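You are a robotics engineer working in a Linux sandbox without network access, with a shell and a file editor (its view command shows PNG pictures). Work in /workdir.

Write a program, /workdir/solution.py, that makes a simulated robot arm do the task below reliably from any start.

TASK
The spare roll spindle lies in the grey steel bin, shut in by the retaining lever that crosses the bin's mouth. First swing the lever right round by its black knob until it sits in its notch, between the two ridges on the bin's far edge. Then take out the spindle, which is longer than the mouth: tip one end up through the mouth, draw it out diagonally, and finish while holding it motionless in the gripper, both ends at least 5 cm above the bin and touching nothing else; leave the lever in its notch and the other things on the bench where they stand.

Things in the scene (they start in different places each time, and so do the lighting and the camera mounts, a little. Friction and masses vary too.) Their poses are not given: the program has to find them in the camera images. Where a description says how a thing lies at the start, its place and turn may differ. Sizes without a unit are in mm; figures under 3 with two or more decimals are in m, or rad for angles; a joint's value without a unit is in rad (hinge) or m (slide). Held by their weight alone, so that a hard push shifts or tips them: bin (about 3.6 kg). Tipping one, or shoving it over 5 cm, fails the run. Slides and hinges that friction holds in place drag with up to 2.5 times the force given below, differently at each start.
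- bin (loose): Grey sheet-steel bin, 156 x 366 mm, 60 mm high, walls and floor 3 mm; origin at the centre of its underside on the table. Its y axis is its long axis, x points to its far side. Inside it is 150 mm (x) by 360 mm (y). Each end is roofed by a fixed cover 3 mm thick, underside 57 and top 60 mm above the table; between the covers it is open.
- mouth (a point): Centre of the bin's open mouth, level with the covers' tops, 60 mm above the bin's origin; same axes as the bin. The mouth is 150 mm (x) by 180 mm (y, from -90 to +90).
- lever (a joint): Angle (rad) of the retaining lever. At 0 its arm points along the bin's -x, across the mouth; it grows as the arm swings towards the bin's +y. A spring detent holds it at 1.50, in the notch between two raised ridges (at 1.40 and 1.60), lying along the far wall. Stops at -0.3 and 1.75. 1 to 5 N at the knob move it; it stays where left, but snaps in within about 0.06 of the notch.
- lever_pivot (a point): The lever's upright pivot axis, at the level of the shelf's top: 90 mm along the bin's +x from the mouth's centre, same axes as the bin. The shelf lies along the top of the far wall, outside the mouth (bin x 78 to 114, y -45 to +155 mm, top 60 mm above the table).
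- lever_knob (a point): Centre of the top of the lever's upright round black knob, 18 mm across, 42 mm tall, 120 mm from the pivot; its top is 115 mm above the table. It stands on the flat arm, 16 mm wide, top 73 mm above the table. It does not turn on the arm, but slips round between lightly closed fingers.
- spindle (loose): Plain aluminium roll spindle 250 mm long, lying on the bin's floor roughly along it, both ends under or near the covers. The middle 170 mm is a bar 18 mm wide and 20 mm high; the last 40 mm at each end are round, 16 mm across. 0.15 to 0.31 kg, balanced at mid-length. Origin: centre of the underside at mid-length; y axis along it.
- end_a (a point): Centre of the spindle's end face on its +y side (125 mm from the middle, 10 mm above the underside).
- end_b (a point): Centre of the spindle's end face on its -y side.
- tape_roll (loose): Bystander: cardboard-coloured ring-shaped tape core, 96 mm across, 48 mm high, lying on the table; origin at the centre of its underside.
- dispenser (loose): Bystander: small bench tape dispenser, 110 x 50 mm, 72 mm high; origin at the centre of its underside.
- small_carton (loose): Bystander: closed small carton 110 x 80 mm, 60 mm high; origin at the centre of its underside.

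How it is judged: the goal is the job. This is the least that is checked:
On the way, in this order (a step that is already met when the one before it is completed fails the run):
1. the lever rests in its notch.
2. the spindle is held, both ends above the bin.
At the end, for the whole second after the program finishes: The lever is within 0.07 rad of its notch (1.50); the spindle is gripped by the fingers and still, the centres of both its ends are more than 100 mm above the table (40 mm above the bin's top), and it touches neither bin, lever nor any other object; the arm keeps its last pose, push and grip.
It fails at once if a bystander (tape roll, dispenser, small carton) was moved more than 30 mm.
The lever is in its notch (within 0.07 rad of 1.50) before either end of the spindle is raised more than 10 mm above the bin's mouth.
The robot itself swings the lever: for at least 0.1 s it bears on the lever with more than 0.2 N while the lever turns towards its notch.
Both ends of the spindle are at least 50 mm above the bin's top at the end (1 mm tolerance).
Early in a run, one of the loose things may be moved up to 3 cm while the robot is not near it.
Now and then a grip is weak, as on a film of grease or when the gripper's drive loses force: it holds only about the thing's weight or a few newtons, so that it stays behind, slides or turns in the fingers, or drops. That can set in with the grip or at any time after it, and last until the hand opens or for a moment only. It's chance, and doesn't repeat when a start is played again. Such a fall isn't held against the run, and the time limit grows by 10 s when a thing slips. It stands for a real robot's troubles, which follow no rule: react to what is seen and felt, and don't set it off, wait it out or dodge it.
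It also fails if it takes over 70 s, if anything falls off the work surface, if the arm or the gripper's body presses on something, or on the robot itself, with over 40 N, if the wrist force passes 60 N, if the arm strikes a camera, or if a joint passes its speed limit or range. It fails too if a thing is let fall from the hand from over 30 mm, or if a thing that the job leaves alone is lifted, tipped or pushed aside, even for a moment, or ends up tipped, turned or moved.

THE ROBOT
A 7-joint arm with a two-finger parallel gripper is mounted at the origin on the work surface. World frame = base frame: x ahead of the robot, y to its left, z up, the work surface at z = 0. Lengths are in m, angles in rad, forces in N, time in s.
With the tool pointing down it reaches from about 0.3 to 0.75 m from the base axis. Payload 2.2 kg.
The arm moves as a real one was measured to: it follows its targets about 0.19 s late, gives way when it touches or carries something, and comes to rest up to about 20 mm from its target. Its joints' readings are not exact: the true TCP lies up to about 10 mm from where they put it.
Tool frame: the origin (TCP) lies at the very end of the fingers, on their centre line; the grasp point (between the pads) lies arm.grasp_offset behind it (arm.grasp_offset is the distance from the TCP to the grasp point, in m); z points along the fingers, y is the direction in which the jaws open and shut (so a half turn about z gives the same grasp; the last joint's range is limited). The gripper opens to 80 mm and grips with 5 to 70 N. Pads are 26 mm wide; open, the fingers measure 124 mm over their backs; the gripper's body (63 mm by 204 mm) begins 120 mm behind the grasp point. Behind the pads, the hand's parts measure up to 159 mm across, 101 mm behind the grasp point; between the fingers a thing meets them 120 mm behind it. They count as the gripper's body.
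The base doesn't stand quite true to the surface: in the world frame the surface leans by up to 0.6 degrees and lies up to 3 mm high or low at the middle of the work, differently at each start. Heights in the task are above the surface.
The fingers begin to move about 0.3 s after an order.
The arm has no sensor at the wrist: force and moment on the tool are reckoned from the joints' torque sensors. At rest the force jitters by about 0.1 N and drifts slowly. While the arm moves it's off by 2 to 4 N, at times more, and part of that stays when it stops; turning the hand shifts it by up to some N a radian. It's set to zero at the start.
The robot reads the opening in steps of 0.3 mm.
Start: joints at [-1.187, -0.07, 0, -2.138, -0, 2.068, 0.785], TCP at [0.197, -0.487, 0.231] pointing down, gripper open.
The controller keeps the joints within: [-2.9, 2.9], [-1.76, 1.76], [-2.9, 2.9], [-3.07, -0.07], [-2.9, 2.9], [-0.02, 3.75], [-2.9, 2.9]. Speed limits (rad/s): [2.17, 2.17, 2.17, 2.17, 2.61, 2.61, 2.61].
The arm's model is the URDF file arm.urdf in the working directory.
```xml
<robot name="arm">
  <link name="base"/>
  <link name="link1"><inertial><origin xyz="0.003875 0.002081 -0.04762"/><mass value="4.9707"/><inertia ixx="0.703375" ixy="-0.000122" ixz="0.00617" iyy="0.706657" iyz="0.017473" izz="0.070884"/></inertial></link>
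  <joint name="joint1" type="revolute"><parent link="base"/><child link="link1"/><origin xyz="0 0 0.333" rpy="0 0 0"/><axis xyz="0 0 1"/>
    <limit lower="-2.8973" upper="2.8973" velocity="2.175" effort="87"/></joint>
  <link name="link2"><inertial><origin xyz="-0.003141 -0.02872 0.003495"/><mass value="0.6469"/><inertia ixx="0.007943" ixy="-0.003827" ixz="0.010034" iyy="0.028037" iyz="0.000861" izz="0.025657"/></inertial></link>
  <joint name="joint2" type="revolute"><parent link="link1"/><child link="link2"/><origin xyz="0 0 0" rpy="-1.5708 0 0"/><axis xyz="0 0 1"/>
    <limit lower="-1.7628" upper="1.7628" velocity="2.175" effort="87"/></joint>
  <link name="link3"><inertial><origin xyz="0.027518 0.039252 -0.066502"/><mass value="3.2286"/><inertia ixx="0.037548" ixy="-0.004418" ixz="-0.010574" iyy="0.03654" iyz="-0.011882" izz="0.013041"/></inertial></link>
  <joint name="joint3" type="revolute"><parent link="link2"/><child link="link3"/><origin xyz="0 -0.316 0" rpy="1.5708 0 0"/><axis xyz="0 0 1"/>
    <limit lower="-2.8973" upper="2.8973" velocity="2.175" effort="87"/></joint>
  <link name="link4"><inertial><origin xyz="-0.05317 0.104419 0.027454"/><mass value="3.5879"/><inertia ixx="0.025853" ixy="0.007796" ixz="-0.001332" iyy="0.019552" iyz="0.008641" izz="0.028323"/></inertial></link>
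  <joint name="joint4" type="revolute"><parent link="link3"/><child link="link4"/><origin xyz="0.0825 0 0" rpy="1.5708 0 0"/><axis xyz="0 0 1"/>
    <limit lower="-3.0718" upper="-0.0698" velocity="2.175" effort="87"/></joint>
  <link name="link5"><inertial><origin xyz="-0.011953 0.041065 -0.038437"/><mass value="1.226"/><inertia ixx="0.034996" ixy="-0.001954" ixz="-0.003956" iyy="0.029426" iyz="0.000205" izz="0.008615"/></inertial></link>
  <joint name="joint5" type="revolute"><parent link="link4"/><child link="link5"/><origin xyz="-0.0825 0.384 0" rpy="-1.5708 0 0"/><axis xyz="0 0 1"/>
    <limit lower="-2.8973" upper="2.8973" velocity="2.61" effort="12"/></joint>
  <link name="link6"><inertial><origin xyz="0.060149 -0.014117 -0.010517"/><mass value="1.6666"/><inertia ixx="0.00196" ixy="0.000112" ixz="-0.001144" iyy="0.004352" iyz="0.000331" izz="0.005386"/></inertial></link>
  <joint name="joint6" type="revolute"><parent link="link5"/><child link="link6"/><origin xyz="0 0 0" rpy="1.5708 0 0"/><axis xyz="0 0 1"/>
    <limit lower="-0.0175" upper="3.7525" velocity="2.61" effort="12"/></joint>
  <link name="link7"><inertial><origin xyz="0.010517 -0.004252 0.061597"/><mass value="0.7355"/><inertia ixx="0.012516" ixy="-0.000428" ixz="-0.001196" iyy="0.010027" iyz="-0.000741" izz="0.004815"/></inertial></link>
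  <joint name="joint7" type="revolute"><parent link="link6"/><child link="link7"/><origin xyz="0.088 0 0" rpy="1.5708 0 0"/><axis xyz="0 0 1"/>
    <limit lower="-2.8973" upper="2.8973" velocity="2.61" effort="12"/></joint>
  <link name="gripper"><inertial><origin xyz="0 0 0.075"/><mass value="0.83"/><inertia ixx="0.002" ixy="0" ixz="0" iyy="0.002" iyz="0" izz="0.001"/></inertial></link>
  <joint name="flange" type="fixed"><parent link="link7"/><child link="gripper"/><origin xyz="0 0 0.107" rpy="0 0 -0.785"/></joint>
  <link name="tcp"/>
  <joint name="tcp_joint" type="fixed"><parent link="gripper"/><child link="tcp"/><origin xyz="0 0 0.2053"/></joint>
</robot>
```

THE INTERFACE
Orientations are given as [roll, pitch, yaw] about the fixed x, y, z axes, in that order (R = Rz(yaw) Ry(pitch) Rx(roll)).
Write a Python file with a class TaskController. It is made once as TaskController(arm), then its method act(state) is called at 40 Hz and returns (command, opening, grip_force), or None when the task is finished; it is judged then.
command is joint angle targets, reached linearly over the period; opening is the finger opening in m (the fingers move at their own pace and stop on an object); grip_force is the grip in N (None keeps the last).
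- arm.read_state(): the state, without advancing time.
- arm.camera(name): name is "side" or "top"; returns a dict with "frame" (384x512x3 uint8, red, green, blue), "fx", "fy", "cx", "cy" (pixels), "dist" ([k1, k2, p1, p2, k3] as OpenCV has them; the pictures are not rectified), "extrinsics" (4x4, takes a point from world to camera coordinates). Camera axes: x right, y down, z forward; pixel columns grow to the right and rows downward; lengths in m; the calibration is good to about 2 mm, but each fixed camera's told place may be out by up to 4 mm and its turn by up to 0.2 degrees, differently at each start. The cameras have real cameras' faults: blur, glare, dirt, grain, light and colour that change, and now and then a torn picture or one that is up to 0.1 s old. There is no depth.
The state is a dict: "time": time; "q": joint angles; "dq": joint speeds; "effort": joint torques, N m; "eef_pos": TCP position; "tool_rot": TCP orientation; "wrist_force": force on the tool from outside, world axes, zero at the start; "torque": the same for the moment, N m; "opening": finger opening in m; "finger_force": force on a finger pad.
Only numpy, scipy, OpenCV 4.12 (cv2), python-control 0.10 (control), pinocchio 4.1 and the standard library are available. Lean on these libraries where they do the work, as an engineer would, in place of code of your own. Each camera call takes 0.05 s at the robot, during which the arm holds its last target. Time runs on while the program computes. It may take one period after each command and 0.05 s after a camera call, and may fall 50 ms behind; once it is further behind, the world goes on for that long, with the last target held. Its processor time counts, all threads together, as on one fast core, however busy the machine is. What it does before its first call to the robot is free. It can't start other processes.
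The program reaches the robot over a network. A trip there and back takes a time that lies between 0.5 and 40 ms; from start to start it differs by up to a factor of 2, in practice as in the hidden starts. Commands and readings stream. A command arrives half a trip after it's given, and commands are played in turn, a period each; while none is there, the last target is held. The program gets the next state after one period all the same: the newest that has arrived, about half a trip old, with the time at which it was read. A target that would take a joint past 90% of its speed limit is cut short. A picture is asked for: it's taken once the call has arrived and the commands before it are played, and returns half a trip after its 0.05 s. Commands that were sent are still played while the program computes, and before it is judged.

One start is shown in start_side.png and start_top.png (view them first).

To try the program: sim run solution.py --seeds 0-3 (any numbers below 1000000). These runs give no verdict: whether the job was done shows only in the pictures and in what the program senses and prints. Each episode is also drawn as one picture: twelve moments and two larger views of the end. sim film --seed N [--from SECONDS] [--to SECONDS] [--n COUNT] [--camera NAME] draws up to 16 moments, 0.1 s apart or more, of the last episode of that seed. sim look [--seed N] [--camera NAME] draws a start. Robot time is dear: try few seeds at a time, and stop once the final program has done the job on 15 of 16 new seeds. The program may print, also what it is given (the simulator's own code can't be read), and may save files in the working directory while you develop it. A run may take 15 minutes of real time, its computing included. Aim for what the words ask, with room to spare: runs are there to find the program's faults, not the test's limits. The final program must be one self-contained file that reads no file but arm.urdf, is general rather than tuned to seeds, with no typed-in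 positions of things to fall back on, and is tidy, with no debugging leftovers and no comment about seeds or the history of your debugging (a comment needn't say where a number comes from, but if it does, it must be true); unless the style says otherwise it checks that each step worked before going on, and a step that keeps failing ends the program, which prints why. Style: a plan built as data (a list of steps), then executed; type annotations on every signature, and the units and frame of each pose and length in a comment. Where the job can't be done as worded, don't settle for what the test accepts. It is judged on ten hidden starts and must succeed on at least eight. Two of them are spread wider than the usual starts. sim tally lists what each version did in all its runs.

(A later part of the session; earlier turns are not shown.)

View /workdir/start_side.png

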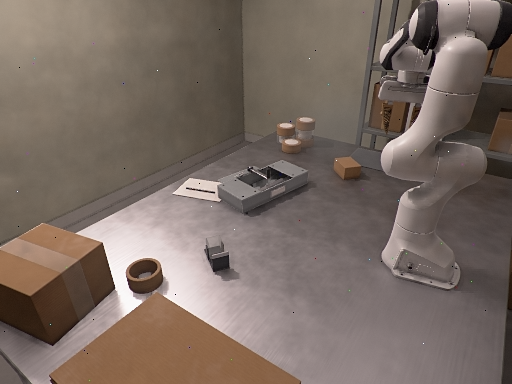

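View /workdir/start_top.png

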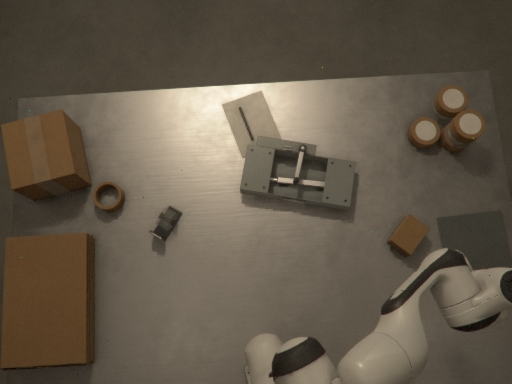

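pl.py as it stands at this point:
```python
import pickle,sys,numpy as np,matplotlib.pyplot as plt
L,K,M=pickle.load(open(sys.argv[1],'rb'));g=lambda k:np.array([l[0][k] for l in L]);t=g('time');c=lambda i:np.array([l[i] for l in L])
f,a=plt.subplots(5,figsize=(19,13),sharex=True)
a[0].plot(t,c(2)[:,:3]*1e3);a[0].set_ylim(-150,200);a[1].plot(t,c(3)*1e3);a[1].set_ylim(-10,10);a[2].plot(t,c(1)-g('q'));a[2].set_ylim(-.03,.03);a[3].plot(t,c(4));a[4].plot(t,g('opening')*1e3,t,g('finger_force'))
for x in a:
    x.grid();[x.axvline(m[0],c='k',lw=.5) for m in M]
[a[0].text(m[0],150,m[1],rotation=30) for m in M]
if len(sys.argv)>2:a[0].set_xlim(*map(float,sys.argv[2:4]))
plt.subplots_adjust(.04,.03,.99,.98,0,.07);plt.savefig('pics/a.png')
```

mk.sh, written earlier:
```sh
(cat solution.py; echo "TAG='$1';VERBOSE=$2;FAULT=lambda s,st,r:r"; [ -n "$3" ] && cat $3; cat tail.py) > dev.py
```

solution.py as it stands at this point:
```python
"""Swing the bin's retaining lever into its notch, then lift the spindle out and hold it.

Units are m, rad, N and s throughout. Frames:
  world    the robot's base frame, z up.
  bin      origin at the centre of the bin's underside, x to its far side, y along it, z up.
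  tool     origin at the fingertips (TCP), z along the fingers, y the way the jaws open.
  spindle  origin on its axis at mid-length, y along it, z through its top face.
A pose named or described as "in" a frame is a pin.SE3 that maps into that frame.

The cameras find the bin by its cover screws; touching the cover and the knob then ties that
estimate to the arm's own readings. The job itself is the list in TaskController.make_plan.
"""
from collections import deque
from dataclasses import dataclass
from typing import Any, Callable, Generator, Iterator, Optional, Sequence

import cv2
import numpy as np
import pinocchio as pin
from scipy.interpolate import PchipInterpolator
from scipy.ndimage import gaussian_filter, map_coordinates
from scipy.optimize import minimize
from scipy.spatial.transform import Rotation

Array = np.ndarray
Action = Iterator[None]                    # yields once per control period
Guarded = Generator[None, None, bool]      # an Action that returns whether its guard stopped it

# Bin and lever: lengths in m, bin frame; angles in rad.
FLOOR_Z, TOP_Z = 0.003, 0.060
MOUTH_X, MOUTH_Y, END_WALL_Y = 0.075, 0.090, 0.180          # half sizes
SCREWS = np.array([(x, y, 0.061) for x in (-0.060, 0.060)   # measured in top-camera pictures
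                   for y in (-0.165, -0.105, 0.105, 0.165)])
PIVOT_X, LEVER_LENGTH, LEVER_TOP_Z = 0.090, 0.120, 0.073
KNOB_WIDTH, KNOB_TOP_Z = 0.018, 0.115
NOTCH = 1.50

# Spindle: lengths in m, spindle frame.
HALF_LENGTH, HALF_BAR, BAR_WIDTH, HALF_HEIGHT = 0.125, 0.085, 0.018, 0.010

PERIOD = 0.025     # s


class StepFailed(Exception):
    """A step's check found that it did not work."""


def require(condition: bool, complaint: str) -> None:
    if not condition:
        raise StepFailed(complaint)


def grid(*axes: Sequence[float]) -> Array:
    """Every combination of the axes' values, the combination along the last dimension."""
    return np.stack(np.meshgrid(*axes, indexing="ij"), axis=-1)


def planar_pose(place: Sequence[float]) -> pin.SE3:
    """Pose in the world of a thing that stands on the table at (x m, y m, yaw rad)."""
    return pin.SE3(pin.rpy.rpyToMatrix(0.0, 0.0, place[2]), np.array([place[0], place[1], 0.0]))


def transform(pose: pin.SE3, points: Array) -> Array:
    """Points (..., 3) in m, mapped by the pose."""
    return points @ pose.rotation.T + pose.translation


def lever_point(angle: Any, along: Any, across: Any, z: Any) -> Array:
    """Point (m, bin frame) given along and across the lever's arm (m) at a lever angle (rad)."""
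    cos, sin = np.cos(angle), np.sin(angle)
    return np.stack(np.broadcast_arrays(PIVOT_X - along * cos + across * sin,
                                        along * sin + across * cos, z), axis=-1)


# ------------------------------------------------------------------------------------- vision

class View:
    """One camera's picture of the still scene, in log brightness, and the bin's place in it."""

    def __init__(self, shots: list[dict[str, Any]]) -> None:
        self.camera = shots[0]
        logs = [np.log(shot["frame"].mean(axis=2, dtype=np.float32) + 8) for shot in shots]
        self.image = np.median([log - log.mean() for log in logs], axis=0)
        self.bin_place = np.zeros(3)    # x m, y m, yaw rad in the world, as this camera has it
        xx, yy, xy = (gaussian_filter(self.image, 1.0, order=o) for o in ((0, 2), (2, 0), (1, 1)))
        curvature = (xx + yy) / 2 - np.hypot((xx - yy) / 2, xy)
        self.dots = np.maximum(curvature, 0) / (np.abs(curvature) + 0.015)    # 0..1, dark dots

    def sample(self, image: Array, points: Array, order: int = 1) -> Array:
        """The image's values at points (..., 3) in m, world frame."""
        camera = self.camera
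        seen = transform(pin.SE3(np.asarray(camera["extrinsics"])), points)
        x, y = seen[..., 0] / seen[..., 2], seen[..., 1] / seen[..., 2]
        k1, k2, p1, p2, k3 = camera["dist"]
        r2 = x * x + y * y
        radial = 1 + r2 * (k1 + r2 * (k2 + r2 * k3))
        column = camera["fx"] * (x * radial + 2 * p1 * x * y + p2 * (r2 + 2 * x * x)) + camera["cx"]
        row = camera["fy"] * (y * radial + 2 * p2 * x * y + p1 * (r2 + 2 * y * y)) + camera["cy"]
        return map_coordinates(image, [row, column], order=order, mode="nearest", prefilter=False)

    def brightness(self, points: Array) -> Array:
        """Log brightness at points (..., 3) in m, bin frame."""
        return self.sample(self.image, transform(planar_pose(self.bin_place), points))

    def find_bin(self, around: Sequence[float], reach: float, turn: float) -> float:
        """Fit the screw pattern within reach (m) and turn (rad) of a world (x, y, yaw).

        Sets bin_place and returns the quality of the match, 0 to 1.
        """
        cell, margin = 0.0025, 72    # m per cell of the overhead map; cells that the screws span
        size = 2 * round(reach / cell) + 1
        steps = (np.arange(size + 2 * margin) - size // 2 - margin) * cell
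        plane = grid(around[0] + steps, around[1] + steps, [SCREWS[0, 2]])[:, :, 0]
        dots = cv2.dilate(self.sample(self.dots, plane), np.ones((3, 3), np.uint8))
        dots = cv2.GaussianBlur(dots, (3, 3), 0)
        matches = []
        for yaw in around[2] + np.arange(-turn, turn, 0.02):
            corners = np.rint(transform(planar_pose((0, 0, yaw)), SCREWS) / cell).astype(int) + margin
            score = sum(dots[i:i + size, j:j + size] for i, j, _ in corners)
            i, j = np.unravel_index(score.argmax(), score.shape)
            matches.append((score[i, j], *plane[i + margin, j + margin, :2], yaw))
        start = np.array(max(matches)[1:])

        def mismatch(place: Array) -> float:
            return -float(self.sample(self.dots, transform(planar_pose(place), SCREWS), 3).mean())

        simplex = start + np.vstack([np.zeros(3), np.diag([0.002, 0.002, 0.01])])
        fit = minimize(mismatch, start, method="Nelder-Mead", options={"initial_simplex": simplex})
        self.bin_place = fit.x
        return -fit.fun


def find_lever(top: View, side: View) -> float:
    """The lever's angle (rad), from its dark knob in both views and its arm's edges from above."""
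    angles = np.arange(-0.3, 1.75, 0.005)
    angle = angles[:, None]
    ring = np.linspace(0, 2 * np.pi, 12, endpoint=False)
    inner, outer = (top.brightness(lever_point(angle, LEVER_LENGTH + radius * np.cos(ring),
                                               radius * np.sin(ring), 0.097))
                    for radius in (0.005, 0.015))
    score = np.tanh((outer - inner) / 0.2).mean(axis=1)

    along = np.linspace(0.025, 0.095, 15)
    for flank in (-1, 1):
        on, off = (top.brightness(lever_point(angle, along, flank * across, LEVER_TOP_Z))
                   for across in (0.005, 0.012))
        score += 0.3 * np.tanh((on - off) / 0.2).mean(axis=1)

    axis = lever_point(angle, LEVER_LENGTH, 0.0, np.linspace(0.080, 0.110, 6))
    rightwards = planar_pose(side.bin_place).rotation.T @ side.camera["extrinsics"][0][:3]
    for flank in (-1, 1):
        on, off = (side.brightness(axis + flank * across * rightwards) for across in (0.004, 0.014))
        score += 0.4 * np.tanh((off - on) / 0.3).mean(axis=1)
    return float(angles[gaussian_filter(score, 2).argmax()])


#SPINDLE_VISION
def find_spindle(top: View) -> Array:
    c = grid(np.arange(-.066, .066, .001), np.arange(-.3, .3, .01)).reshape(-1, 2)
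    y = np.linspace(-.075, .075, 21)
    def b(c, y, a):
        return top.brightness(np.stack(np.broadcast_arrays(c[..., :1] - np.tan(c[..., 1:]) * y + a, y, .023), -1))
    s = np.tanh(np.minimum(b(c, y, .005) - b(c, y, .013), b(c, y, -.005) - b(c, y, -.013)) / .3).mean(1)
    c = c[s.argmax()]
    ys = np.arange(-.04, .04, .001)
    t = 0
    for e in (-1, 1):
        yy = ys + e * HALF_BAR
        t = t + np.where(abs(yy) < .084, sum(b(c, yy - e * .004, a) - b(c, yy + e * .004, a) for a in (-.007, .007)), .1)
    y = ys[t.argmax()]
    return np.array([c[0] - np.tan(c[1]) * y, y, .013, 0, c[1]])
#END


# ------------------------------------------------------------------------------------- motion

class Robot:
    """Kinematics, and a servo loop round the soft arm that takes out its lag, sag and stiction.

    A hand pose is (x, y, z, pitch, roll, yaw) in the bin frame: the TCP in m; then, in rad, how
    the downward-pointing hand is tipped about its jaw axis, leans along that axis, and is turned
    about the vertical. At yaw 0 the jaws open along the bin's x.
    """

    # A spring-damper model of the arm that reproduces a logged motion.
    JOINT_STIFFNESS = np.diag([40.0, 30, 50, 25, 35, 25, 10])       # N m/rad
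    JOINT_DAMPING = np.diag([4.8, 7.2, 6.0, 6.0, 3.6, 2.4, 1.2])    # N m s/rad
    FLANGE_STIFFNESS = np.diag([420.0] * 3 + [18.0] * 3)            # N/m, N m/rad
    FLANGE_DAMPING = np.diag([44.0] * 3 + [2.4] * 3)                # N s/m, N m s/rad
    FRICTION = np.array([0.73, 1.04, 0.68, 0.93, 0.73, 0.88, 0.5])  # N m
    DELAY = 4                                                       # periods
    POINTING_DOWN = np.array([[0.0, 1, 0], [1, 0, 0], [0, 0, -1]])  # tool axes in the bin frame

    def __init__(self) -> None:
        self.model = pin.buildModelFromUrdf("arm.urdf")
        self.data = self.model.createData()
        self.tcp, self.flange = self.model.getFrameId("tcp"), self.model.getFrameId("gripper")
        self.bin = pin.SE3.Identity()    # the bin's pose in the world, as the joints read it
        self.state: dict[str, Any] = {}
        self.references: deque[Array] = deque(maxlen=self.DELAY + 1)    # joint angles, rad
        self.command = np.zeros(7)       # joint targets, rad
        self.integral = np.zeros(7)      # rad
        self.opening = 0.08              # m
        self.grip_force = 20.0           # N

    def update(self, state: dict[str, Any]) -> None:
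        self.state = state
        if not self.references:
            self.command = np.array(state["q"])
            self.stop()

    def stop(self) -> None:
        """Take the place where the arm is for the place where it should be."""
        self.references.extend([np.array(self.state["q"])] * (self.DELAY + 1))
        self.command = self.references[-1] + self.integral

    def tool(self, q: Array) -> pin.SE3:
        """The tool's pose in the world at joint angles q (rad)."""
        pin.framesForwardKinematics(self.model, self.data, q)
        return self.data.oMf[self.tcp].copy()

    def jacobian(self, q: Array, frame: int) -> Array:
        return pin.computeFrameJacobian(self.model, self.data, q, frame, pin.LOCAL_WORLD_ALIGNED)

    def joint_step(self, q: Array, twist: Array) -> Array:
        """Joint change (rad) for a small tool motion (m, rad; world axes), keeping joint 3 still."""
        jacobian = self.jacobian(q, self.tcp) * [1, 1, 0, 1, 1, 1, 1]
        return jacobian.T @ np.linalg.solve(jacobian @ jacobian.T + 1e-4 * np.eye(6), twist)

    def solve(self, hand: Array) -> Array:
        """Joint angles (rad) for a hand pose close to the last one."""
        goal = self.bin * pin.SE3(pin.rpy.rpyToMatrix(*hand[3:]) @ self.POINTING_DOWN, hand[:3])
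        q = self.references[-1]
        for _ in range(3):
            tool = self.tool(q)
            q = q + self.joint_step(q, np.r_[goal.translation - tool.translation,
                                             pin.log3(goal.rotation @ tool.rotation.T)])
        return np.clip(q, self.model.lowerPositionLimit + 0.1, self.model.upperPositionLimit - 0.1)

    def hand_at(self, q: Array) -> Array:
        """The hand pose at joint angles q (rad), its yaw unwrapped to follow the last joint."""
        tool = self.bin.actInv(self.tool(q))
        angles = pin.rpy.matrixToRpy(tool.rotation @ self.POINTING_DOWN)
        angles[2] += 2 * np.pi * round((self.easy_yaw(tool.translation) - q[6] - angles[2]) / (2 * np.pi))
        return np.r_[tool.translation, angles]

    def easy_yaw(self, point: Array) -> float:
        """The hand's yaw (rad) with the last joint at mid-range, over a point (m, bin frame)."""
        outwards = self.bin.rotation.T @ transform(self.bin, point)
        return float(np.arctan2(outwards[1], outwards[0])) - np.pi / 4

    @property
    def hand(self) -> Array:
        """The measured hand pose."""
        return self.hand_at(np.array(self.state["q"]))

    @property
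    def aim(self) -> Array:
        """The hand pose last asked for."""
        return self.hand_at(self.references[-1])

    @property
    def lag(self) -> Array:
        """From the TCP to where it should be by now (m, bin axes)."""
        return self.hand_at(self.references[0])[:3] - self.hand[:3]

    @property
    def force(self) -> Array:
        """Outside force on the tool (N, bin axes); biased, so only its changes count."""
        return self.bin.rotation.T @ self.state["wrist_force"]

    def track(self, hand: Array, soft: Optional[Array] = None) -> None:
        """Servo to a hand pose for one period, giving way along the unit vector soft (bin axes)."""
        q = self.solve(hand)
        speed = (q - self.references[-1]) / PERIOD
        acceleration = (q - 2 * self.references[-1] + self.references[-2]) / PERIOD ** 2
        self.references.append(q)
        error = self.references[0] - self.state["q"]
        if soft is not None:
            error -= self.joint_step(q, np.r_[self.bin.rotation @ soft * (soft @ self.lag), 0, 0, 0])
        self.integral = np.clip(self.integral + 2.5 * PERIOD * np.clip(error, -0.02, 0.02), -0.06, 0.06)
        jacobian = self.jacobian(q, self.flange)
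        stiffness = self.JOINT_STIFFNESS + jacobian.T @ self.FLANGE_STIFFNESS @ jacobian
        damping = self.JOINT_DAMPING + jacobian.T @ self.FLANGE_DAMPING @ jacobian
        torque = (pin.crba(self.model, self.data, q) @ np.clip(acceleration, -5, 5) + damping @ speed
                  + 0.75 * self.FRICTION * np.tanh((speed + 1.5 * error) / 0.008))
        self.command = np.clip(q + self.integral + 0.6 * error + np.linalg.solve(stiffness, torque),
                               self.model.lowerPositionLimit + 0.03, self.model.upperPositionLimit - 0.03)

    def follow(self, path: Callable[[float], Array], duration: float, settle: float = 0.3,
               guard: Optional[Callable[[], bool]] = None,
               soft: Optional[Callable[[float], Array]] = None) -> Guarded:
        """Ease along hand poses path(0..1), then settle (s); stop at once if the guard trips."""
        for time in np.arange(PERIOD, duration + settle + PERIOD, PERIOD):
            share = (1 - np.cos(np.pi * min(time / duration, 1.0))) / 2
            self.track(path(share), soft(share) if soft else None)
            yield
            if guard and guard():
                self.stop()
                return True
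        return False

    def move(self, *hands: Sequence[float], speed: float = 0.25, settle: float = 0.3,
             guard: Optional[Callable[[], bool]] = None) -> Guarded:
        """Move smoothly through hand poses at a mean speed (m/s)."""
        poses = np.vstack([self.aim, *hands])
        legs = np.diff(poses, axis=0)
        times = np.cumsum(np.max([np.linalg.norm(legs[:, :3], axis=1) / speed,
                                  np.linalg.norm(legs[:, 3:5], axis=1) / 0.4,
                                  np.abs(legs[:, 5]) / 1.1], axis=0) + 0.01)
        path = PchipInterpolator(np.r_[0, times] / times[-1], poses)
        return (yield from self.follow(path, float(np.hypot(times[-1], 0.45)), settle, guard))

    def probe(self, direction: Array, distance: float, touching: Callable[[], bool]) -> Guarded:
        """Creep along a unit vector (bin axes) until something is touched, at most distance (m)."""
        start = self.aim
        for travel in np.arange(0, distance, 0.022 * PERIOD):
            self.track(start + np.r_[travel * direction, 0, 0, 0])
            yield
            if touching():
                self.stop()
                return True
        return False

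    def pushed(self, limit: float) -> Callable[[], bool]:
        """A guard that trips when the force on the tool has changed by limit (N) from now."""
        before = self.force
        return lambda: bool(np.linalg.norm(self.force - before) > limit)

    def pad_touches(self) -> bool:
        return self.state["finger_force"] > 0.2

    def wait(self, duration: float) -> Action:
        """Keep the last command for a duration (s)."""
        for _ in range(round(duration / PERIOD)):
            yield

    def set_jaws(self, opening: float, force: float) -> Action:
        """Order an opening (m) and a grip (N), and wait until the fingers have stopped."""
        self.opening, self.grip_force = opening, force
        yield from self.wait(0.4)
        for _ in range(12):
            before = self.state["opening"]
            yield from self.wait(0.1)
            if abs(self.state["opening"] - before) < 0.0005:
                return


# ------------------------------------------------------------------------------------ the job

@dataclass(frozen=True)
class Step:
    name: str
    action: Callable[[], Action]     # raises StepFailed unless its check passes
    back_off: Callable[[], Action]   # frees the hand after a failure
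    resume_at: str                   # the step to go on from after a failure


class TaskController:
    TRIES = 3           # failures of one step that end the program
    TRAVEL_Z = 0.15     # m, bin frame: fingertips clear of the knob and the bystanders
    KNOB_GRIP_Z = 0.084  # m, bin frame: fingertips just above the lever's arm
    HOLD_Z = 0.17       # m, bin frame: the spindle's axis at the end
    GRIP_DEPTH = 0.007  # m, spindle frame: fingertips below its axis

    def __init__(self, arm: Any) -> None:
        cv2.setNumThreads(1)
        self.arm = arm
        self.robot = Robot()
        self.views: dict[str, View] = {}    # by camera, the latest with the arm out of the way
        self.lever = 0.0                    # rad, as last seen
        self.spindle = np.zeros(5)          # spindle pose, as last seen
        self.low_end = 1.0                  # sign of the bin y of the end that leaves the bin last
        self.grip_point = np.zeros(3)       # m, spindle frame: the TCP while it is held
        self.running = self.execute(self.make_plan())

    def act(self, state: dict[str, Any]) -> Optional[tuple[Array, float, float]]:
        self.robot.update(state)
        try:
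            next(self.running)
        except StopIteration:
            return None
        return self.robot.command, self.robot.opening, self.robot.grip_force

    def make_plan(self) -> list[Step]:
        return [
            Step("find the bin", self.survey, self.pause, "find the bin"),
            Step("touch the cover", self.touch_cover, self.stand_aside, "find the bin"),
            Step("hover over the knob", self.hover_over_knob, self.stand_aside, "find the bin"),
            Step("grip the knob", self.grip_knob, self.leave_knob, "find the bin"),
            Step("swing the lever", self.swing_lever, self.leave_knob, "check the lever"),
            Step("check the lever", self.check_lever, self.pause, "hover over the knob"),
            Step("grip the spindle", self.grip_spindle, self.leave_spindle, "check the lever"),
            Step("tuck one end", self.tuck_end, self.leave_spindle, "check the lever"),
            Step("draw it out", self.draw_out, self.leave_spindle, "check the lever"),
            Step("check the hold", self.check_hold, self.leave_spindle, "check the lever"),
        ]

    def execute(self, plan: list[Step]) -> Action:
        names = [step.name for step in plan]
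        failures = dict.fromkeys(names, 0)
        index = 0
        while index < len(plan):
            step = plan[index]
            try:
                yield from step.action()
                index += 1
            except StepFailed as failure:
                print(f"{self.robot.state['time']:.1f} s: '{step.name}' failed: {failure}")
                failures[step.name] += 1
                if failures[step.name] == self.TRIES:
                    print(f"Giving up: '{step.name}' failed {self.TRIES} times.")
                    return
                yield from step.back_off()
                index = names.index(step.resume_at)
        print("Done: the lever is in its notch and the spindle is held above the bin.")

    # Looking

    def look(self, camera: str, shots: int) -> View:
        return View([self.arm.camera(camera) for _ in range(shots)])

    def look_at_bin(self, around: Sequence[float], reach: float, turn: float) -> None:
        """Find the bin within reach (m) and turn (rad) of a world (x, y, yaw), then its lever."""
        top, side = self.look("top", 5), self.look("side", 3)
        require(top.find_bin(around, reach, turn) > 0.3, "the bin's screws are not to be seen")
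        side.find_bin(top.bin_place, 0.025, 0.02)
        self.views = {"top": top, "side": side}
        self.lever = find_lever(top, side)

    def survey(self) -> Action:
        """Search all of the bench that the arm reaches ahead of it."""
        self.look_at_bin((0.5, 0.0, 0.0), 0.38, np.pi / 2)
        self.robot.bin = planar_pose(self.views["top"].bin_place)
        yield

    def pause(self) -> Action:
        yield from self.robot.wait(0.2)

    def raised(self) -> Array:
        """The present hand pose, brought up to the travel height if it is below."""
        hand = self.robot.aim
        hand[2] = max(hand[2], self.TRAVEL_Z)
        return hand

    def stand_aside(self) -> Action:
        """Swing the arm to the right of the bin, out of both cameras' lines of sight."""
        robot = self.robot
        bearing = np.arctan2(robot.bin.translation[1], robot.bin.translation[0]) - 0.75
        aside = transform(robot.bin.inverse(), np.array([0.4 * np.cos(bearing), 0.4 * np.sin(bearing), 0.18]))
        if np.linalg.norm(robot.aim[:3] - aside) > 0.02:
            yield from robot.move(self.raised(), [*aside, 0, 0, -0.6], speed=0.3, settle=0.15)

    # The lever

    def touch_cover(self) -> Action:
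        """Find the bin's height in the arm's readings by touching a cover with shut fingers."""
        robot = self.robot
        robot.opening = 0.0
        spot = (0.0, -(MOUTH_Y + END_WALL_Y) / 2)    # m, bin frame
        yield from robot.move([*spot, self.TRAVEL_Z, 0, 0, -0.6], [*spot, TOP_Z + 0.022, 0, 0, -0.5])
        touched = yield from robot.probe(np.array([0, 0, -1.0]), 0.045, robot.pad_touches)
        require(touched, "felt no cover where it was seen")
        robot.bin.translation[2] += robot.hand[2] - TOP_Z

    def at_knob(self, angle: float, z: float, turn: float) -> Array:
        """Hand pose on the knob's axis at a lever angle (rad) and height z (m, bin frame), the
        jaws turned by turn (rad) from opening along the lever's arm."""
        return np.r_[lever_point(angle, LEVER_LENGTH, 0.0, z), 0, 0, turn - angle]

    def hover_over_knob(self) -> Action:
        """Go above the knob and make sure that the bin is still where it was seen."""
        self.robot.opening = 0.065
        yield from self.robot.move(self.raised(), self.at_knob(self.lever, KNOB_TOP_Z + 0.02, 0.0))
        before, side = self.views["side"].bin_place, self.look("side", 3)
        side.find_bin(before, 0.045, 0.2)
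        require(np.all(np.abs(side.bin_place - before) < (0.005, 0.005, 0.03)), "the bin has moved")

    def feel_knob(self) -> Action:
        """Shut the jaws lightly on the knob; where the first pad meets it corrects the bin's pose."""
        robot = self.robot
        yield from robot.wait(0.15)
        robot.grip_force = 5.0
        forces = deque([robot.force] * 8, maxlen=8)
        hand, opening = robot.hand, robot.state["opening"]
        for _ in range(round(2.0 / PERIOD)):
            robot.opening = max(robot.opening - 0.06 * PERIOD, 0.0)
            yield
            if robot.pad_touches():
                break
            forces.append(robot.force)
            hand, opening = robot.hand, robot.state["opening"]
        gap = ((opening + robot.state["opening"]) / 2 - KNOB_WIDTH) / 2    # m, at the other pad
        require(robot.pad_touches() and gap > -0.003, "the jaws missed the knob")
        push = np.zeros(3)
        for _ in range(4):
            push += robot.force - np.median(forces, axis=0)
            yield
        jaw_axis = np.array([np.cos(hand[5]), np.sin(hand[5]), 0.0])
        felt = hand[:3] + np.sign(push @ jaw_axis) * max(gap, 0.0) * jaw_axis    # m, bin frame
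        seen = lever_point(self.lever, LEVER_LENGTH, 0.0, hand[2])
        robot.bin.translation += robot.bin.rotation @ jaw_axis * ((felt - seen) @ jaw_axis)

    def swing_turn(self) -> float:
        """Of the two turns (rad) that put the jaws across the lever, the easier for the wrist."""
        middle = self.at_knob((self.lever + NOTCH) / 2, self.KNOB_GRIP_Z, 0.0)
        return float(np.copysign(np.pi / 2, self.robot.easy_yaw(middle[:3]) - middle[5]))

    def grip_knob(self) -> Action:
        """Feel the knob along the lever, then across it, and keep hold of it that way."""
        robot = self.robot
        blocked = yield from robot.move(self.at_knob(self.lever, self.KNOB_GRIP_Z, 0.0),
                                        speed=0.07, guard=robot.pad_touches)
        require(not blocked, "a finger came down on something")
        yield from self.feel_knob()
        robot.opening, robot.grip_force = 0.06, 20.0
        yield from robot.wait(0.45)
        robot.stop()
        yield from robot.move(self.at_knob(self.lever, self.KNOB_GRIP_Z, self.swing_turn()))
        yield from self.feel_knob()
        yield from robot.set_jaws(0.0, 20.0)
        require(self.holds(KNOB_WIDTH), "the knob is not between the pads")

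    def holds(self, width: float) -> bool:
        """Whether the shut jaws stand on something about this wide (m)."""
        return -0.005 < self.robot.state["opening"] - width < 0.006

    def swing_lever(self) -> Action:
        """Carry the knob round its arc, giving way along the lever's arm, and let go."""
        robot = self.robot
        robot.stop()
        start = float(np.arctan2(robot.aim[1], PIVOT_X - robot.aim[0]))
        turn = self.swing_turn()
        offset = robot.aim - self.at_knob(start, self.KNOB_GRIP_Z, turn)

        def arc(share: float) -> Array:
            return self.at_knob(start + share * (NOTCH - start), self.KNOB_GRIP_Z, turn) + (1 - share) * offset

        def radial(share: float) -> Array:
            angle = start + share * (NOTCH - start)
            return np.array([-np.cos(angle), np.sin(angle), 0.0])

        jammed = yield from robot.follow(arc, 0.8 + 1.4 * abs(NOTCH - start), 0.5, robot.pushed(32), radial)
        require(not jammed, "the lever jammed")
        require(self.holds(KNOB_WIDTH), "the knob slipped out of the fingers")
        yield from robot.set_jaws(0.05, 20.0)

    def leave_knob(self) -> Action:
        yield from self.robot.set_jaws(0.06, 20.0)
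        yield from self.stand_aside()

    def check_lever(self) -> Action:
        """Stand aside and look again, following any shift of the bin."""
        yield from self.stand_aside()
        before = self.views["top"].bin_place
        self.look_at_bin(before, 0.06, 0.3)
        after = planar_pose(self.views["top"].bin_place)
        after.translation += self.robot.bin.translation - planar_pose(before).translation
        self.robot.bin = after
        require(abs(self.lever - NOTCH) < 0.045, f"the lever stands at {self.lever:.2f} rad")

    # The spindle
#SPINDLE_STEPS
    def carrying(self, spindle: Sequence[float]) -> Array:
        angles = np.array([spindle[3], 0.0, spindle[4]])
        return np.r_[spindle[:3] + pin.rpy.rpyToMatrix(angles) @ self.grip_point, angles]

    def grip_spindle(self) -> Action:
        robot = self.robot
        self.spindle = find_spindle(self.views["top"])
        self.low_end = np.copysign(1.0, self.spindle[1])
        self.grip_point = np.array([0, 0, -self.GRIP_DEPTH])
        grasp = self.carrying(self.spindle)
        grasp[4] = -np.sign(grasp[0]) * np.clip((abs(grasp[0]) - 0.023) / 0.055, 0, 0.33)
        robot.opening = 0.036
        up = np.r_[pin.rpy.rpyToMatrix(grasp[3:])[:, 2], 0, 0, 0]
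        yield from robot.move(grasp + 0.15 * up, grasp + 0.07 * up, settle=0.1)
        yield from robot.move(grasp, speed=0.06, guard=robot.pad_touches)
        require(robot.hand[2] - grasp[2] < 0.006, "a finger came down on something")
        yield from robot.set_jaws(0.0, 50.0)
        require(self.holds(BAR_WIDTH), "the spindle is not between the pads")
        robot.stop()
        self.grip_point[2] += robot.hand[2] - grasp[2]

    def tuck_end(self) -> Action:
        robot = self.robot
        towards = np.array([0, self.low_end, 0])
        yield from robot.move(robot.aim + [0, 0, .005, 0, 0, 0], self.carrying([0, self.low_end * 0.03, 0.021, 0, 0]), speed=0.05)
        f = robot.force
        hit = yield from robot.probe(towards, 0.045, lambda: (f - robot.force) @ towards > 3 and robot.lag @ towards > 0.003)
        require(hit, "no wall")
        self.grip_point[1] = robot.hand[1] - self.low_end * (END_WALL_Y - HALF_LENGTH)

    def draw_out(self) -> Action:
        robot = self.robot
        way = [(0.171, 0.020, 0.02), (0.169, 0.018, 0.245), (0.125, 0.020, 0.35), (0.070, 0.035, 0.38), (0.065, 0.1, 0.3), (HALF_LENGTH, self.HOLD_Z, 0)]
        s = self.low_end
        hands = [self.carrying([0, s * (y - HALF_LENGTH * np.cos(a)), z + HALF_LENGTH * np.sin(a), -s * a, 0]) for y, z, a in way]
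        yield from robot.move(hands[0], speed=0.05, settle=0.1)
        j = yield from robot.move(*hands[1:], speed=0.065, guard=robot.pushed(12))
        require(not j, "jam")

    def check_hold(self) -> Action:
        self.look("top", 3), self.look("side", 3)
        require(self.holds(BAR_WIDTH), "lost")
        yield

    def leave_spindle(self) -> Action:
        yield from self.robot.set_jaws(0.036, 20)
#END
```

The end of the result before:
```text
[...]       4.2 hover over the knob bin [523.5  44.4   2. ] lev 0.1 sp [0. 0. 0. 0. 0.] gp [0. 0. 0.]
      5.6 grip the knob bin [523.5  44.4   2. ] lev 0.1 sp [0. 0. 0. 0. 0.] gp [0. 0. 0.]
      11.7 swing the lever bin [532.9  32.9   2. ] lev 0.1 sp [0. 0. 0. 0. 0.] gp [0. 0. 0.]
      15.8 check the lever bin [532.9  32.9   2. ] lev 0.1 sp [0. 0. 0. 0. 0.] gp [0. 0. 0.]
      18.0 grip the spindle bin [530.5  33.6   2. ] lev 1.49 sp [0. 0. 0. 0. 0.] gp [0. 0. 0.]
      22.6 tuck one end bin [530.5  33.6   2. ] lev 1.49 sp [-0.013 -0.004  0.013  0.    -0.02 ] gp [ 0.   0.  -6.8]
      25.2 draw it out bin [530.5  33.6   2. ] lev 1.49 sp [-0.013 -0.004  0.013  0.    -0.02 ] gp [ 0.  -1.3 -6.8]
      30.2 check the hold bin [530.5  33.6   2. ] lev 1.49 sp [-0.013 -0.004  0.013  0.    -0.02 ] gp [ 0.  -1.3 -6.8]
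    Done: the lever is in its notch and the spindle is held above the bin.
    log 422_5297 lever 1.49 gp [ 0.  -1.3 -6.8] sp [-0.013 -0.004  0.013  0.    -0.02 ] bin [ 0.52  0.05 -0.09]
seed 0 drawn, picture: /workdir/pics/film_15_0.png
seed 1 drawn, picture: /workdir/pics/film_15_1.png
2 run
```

```bash
cd /workdir; python pl.py data/a_422_5297.pkl
```

View /workdir/pics/a.png

View /workdir/pics/film_15_1.png

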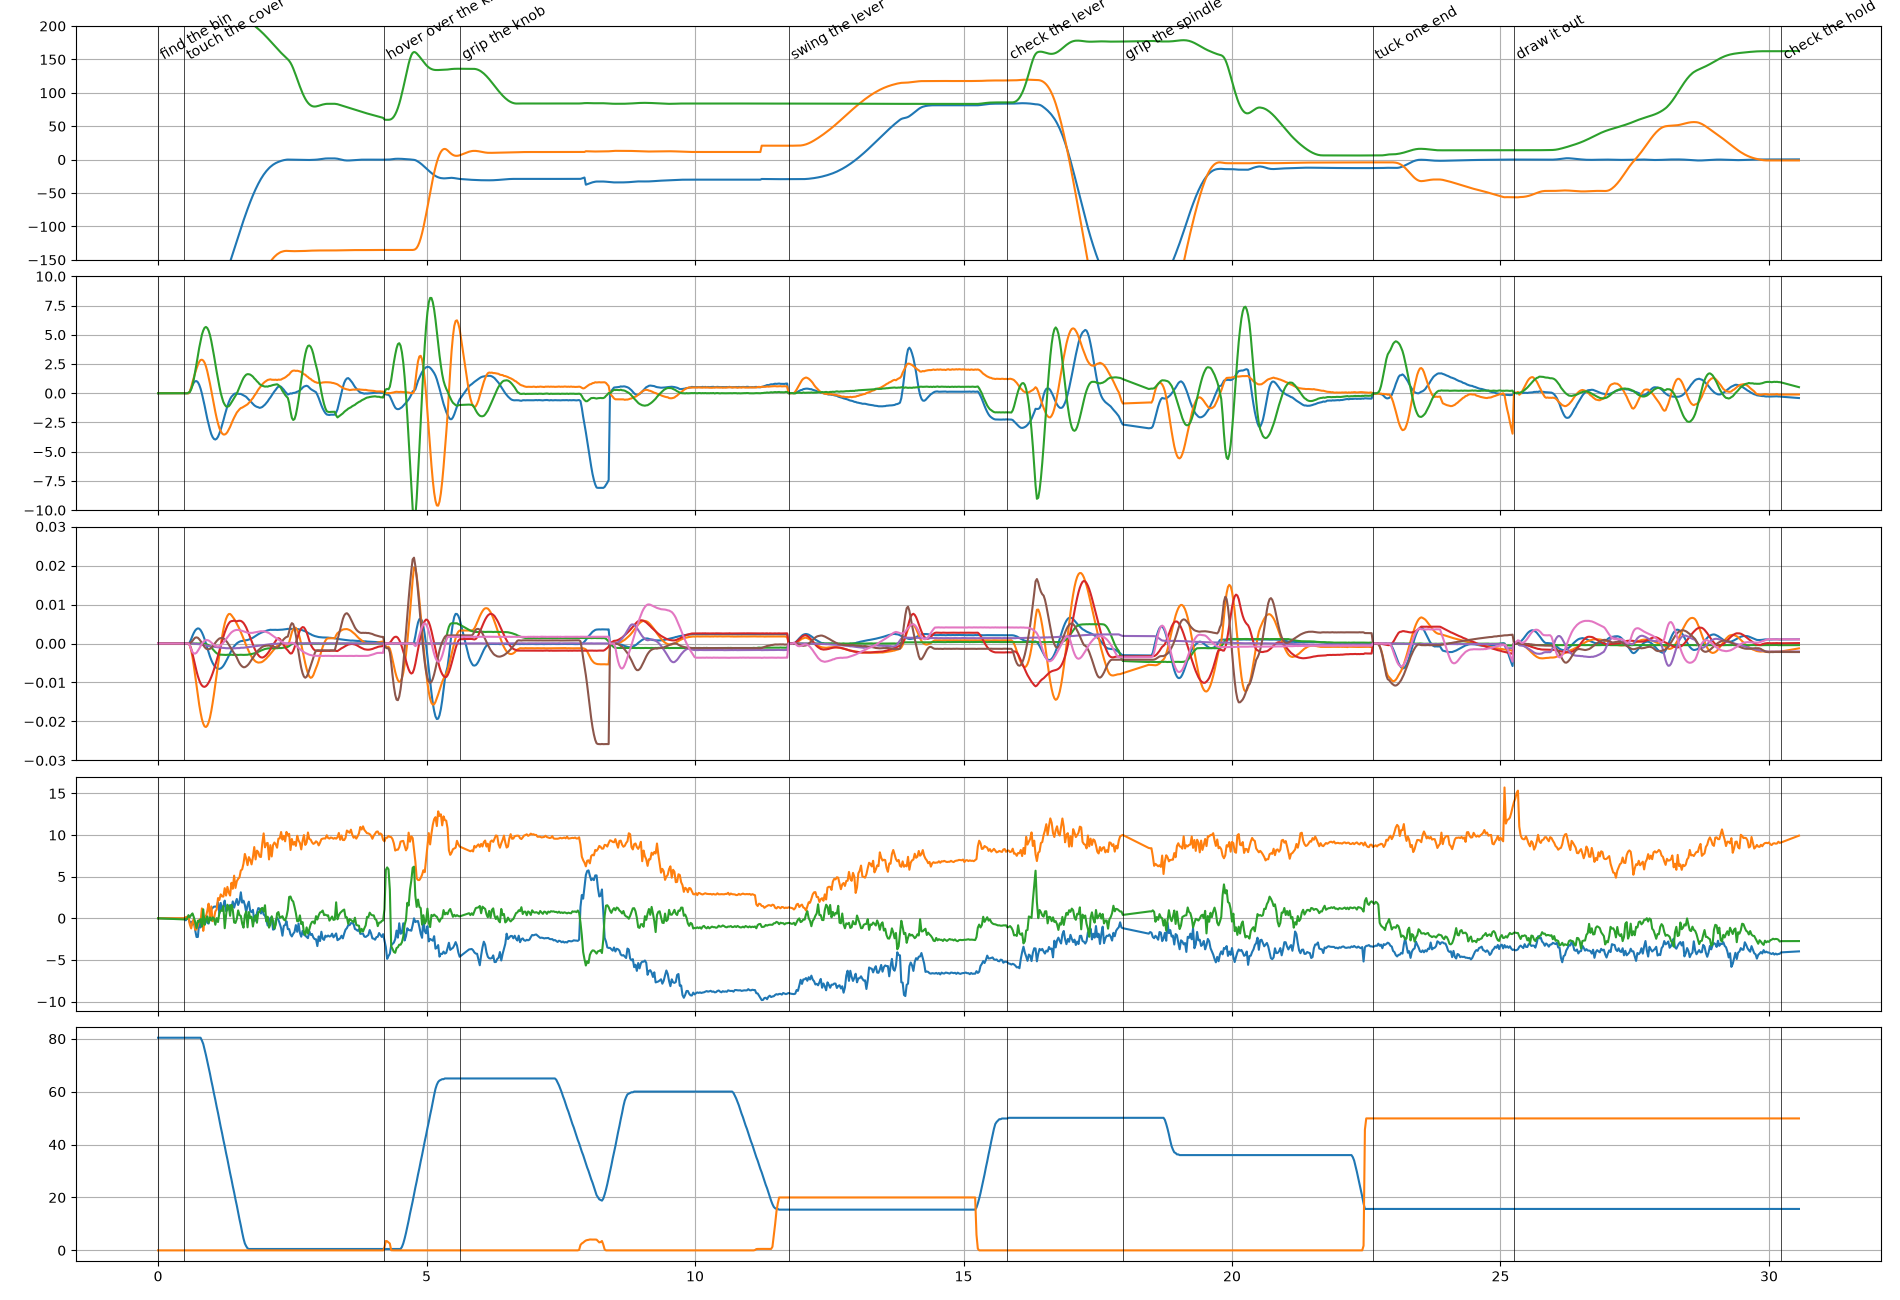

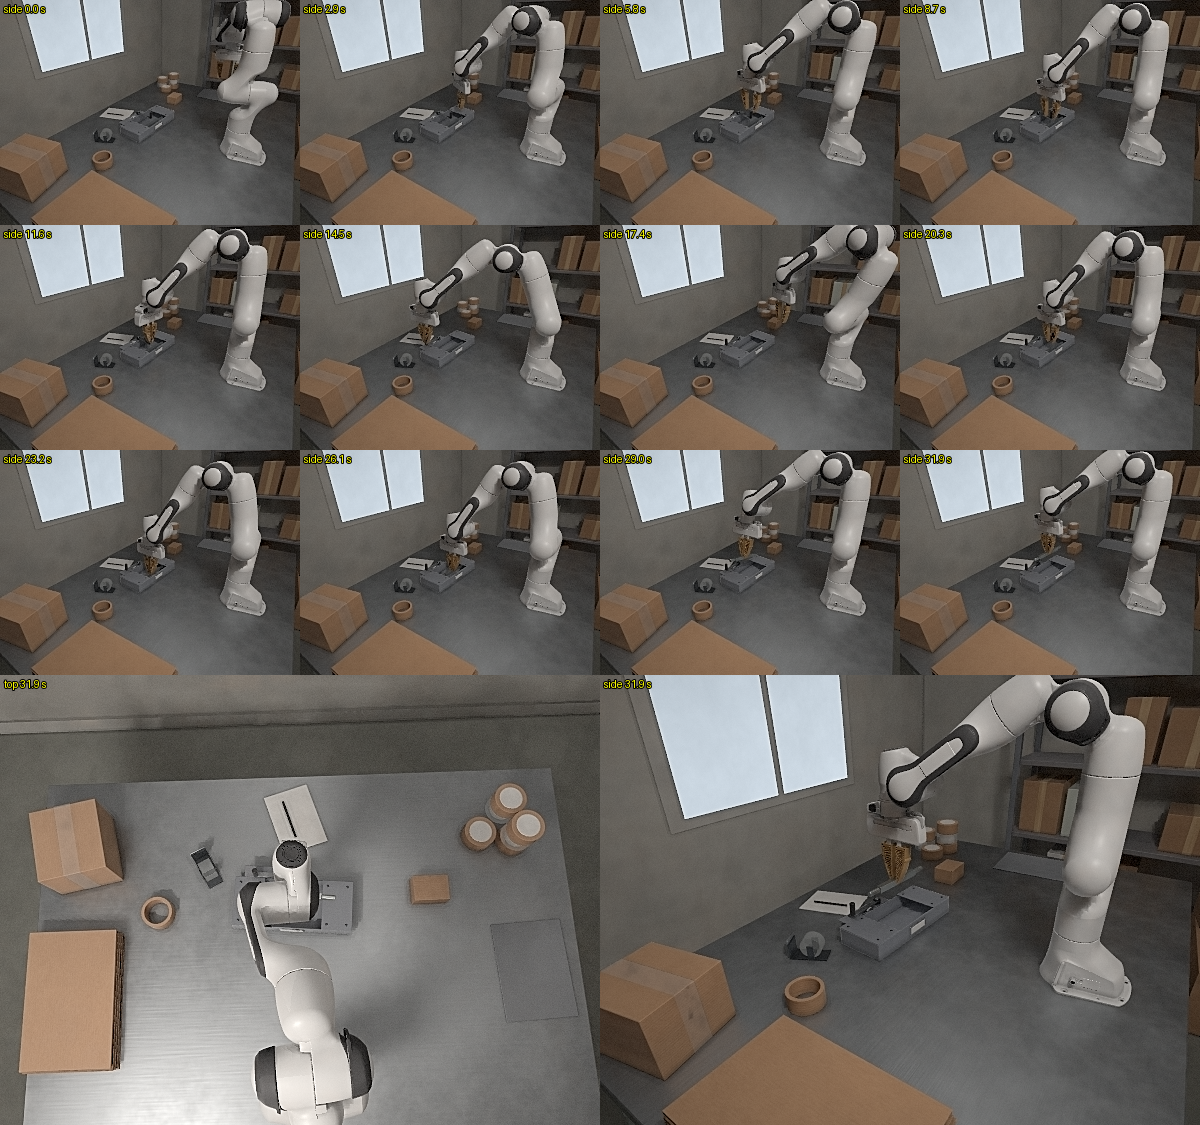

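```bash
cd /workdir; python - <<'E'
s=open('solution.py').read()
def R(a,b):
    global s
    assert s.count(a)==1,a
    s=s.replace(a,b)
R('''        times = np.cumsum(np.max([np.linalg.norm(legs[:, :3], axis=1) / speed,
''','''        lengths = np.linalg.norm(legs[:, :3], axis=1)
        times = np.cumsum(np.max([lengths / speed, np.sqrt(lengths / 0.2),
''')
R("robot.opening - 0.06 * PERIOD","robot.opening - 0.035 * PERIOD")
R('''        push = np.zeros(3)
        for _ in range(4):''','''        robot.opening = then_open_to
        push = np.zeros(3)
        for _ in range(3):''')
R('''    def feel_knob(self) -> Action:
        """Shut the jaws lightly on the knob; where the first pad meets it corrects the bin's pose."""''','''    def feel_knob(self, then_open_to: float) -> Action:
        """Shut the jaws lightly until a pad meets the knob, and correct the bin's pose along the
        jaws' axis by where it did. At the touch, the opening then_open_to (m) is ordered."""''')
R('''        yield from self.feel_knob()
        robot.opening, robot.grip_force = 0.06, 20.0
        yield from robot.wait(0.45)
        robot.stop()
''','''        yield from self.feel_knob(then_open_to=0.06)
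        yield from robot.move(self.at_knob(self.lever, self.KNOB_GRIP_Z, 0.0), settle=0.0)
''')
R("self.feel_knob()\n","self.feel_knob(then_open_to=0.0)\n")
open('solution.py','w').write(s)
E
cat > drop.py <<'E'
_B0=TaskController
class TaskController(_B0):
    def make_plan(s):
        p=super().make_plan()
        def draw():
            k=int(abs(s.looks[0]['shots'][0]['extrinsics'][0,3])*1e6)%6
            T=[2.0,2.6,3.2,3.8,99,99][k];print('drop at',T);t0=s.robot.state['time']
            for _ in s.draw_out():
                yield
                if s.robot.state['time']-t0>T:break
            s.robot.stop();yield from s.robot.wait(.3);print(s.robot.hand.round(3))
            s.look('top',3);s.look('side',3)
            yield from s.robot.set_jaws(.022,20);yield from s.robot.set_jaws(.04,20)
            yield from s.check_lever()
        return p[:8]+[Step('d',draw,s.pause,'x')]
E
bash mk.sh d 0 drop.py; sim run dev.py --seeds 2-9 | grep -v drawn
```

```text
seed 2: ran (36.87 s, 0.13 s of it while the program computed)
  peaks (forces smoothed over 0.04 s; joint_speed as a share of its limit): {'wrist_N': 6.93, 'joint_speed': 0.63}
  printed:
    drop at 3.8
    [-0.    -0.037  0.153 -0.167  0.002  0.007]
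    Done: the lever is in its notch and the spindle is held above the bin.
    log 487_5330 lever 1.475 gp [ 0.  -0.2 -6.4] sp [-0.013  0.008  0.013  0.    -0.05 ] bin [ 0.49  0.   -0.48]
seed 3: ran (36.52 s, 0.15 s of it while the program computed)
  peaks (forces smoothed over 0.04 s; joint_speed as a share of its limit): {'wrist_N': 8.64, 'joint_speed': 0.63}
  printed:
    drop at 2.6
    [ 0.001  0.039  0.07   0.377 -0.003 -0.003]
    Done: the lever is in its notch and the spindle is held above the bin.
    log 242_5127 lever 1.49 gp [ 0.  -1.6 -6.5] sp [-0.022 -0.003  0.013  0.    -0.08 ] bin [ 0.47  0.01 -0.19]
seed 4: ran (38.5 s, 0.14 s of it while the program computed)
  peaks (forces smoothed over 0.04 s; joint_speed as a share of its limit): {'wrist_N': 7.36, 'joint_speed': 0.64}
  printed:
    drop at 99
    [ 0.    -0.001  0.163  0.002 -0.    -0.001]
    Done: the lever is in its notch and the spindle is held above the bin.
    log 96_5343 lever 1.475 gp [ 0.  -1.5 -6.6] sp [-0.002 -0.007  0.013  0.    -0.08 ] bin [ 0.55  0.1  -0.2 ]
seed 5: ran (37.03 s, 0.05 s of it while the program computed)
  peaks (forces smoothed over 0.04 s; joint_speed as a share of its limit): {'wrist_N': 7.94, 'joint_speed': 0.9}
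  printed:
    drop at 2.0
    [ 0.001 -0.019  0.054  0.334 -0.001  0.002]
    Done: the lever is in its notch and the spindle is held above the bin.
    log 547_5205 lever 1.5 gp [ 0.  -1.  -6.4] sp [-0.024 -0.005  0.013  0.    -0.11 ] bin [0.48 0.15 0.35]
seed 6: ran (37.92 s, 0.14 s of it while the program computed)
  peaks (forces smoothed over 0.04 s; joint_speed as a share of its limit): {'wrist_N': 8.57, 'joint_speed': 0.63}
  printed:
    drop at 99
    [-0.001  0.003  0.163 -0.002  0.003  0.001]
    Done: the lever is in its notch and the spindle is held above the bin.
    log 45_5382 lever 1.495 gp [ 0.   3.  -6.5] sp [ 0.013  0.009  0.013  0.    -0.04 ] bin [ 0.5  -0.02 -0.18]
seed 7: ran (37.48 s, 0.12 s of it while the program computed)
  peaks (forces smoothed over 0.04 s; joint_speed as a share of its limit): {'wrist_N': 7.62, 'joint_speed': 0.63}
  printed:
    drop at 3.8
    [-0.003 -0.036  0.152 -0.171  0.005  0.009]
    Done: the lever is in its notch and the spindle is held above the bin.
    log 123_5291 lever 1.505 gp [ 0.   1.5 -6.6] sp [-0.012  0.02   0.013  0.     0.07 ] bin [0.52 0.17 0.11]
seed 8: ran (38.05 s, 0.26 s of it while the program computed)
  peaks (forces smoothed over 0.04 s; joint_speed as a share of its limit): {'wrist_N': 8.28, 'joint_speed': 0.9}
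  printed:
    drop at 3.2
    [-0.002  0.056  0.125  0.323  0.001 -0.008]
    Done: the lever is in its notch and the spindle is held above the bin.
    log 385_5304 lever 1.495 gp [ 0.  -1.5 -6.4] sp [ 0.01  -0.006  0.013  0.    -0.03 ] bin [0.48 0.07 0.23]
seed 9: ran (38.57 s, 0.13 s of it while the program computed)
  peaks (forces smoothed over 0.04 s; joint_speed as a share of its limit): {'wrist_N': 6.11, 'joint_speed': 0.91}
  printed:
    drop at 3.8
    [-0.001 -0.036  0.156 -0.165  0.008  0.01 ]
    Done: the lever is in its notch and the spindle is held above the bin.
    log 371_5386 lever 1.475 gp [ 0.  -0.6 -5.4] sp [0.034 0.002 0.013 0.    0.   ] bin [ 0.6  -0.04  0.54]
8 run
```

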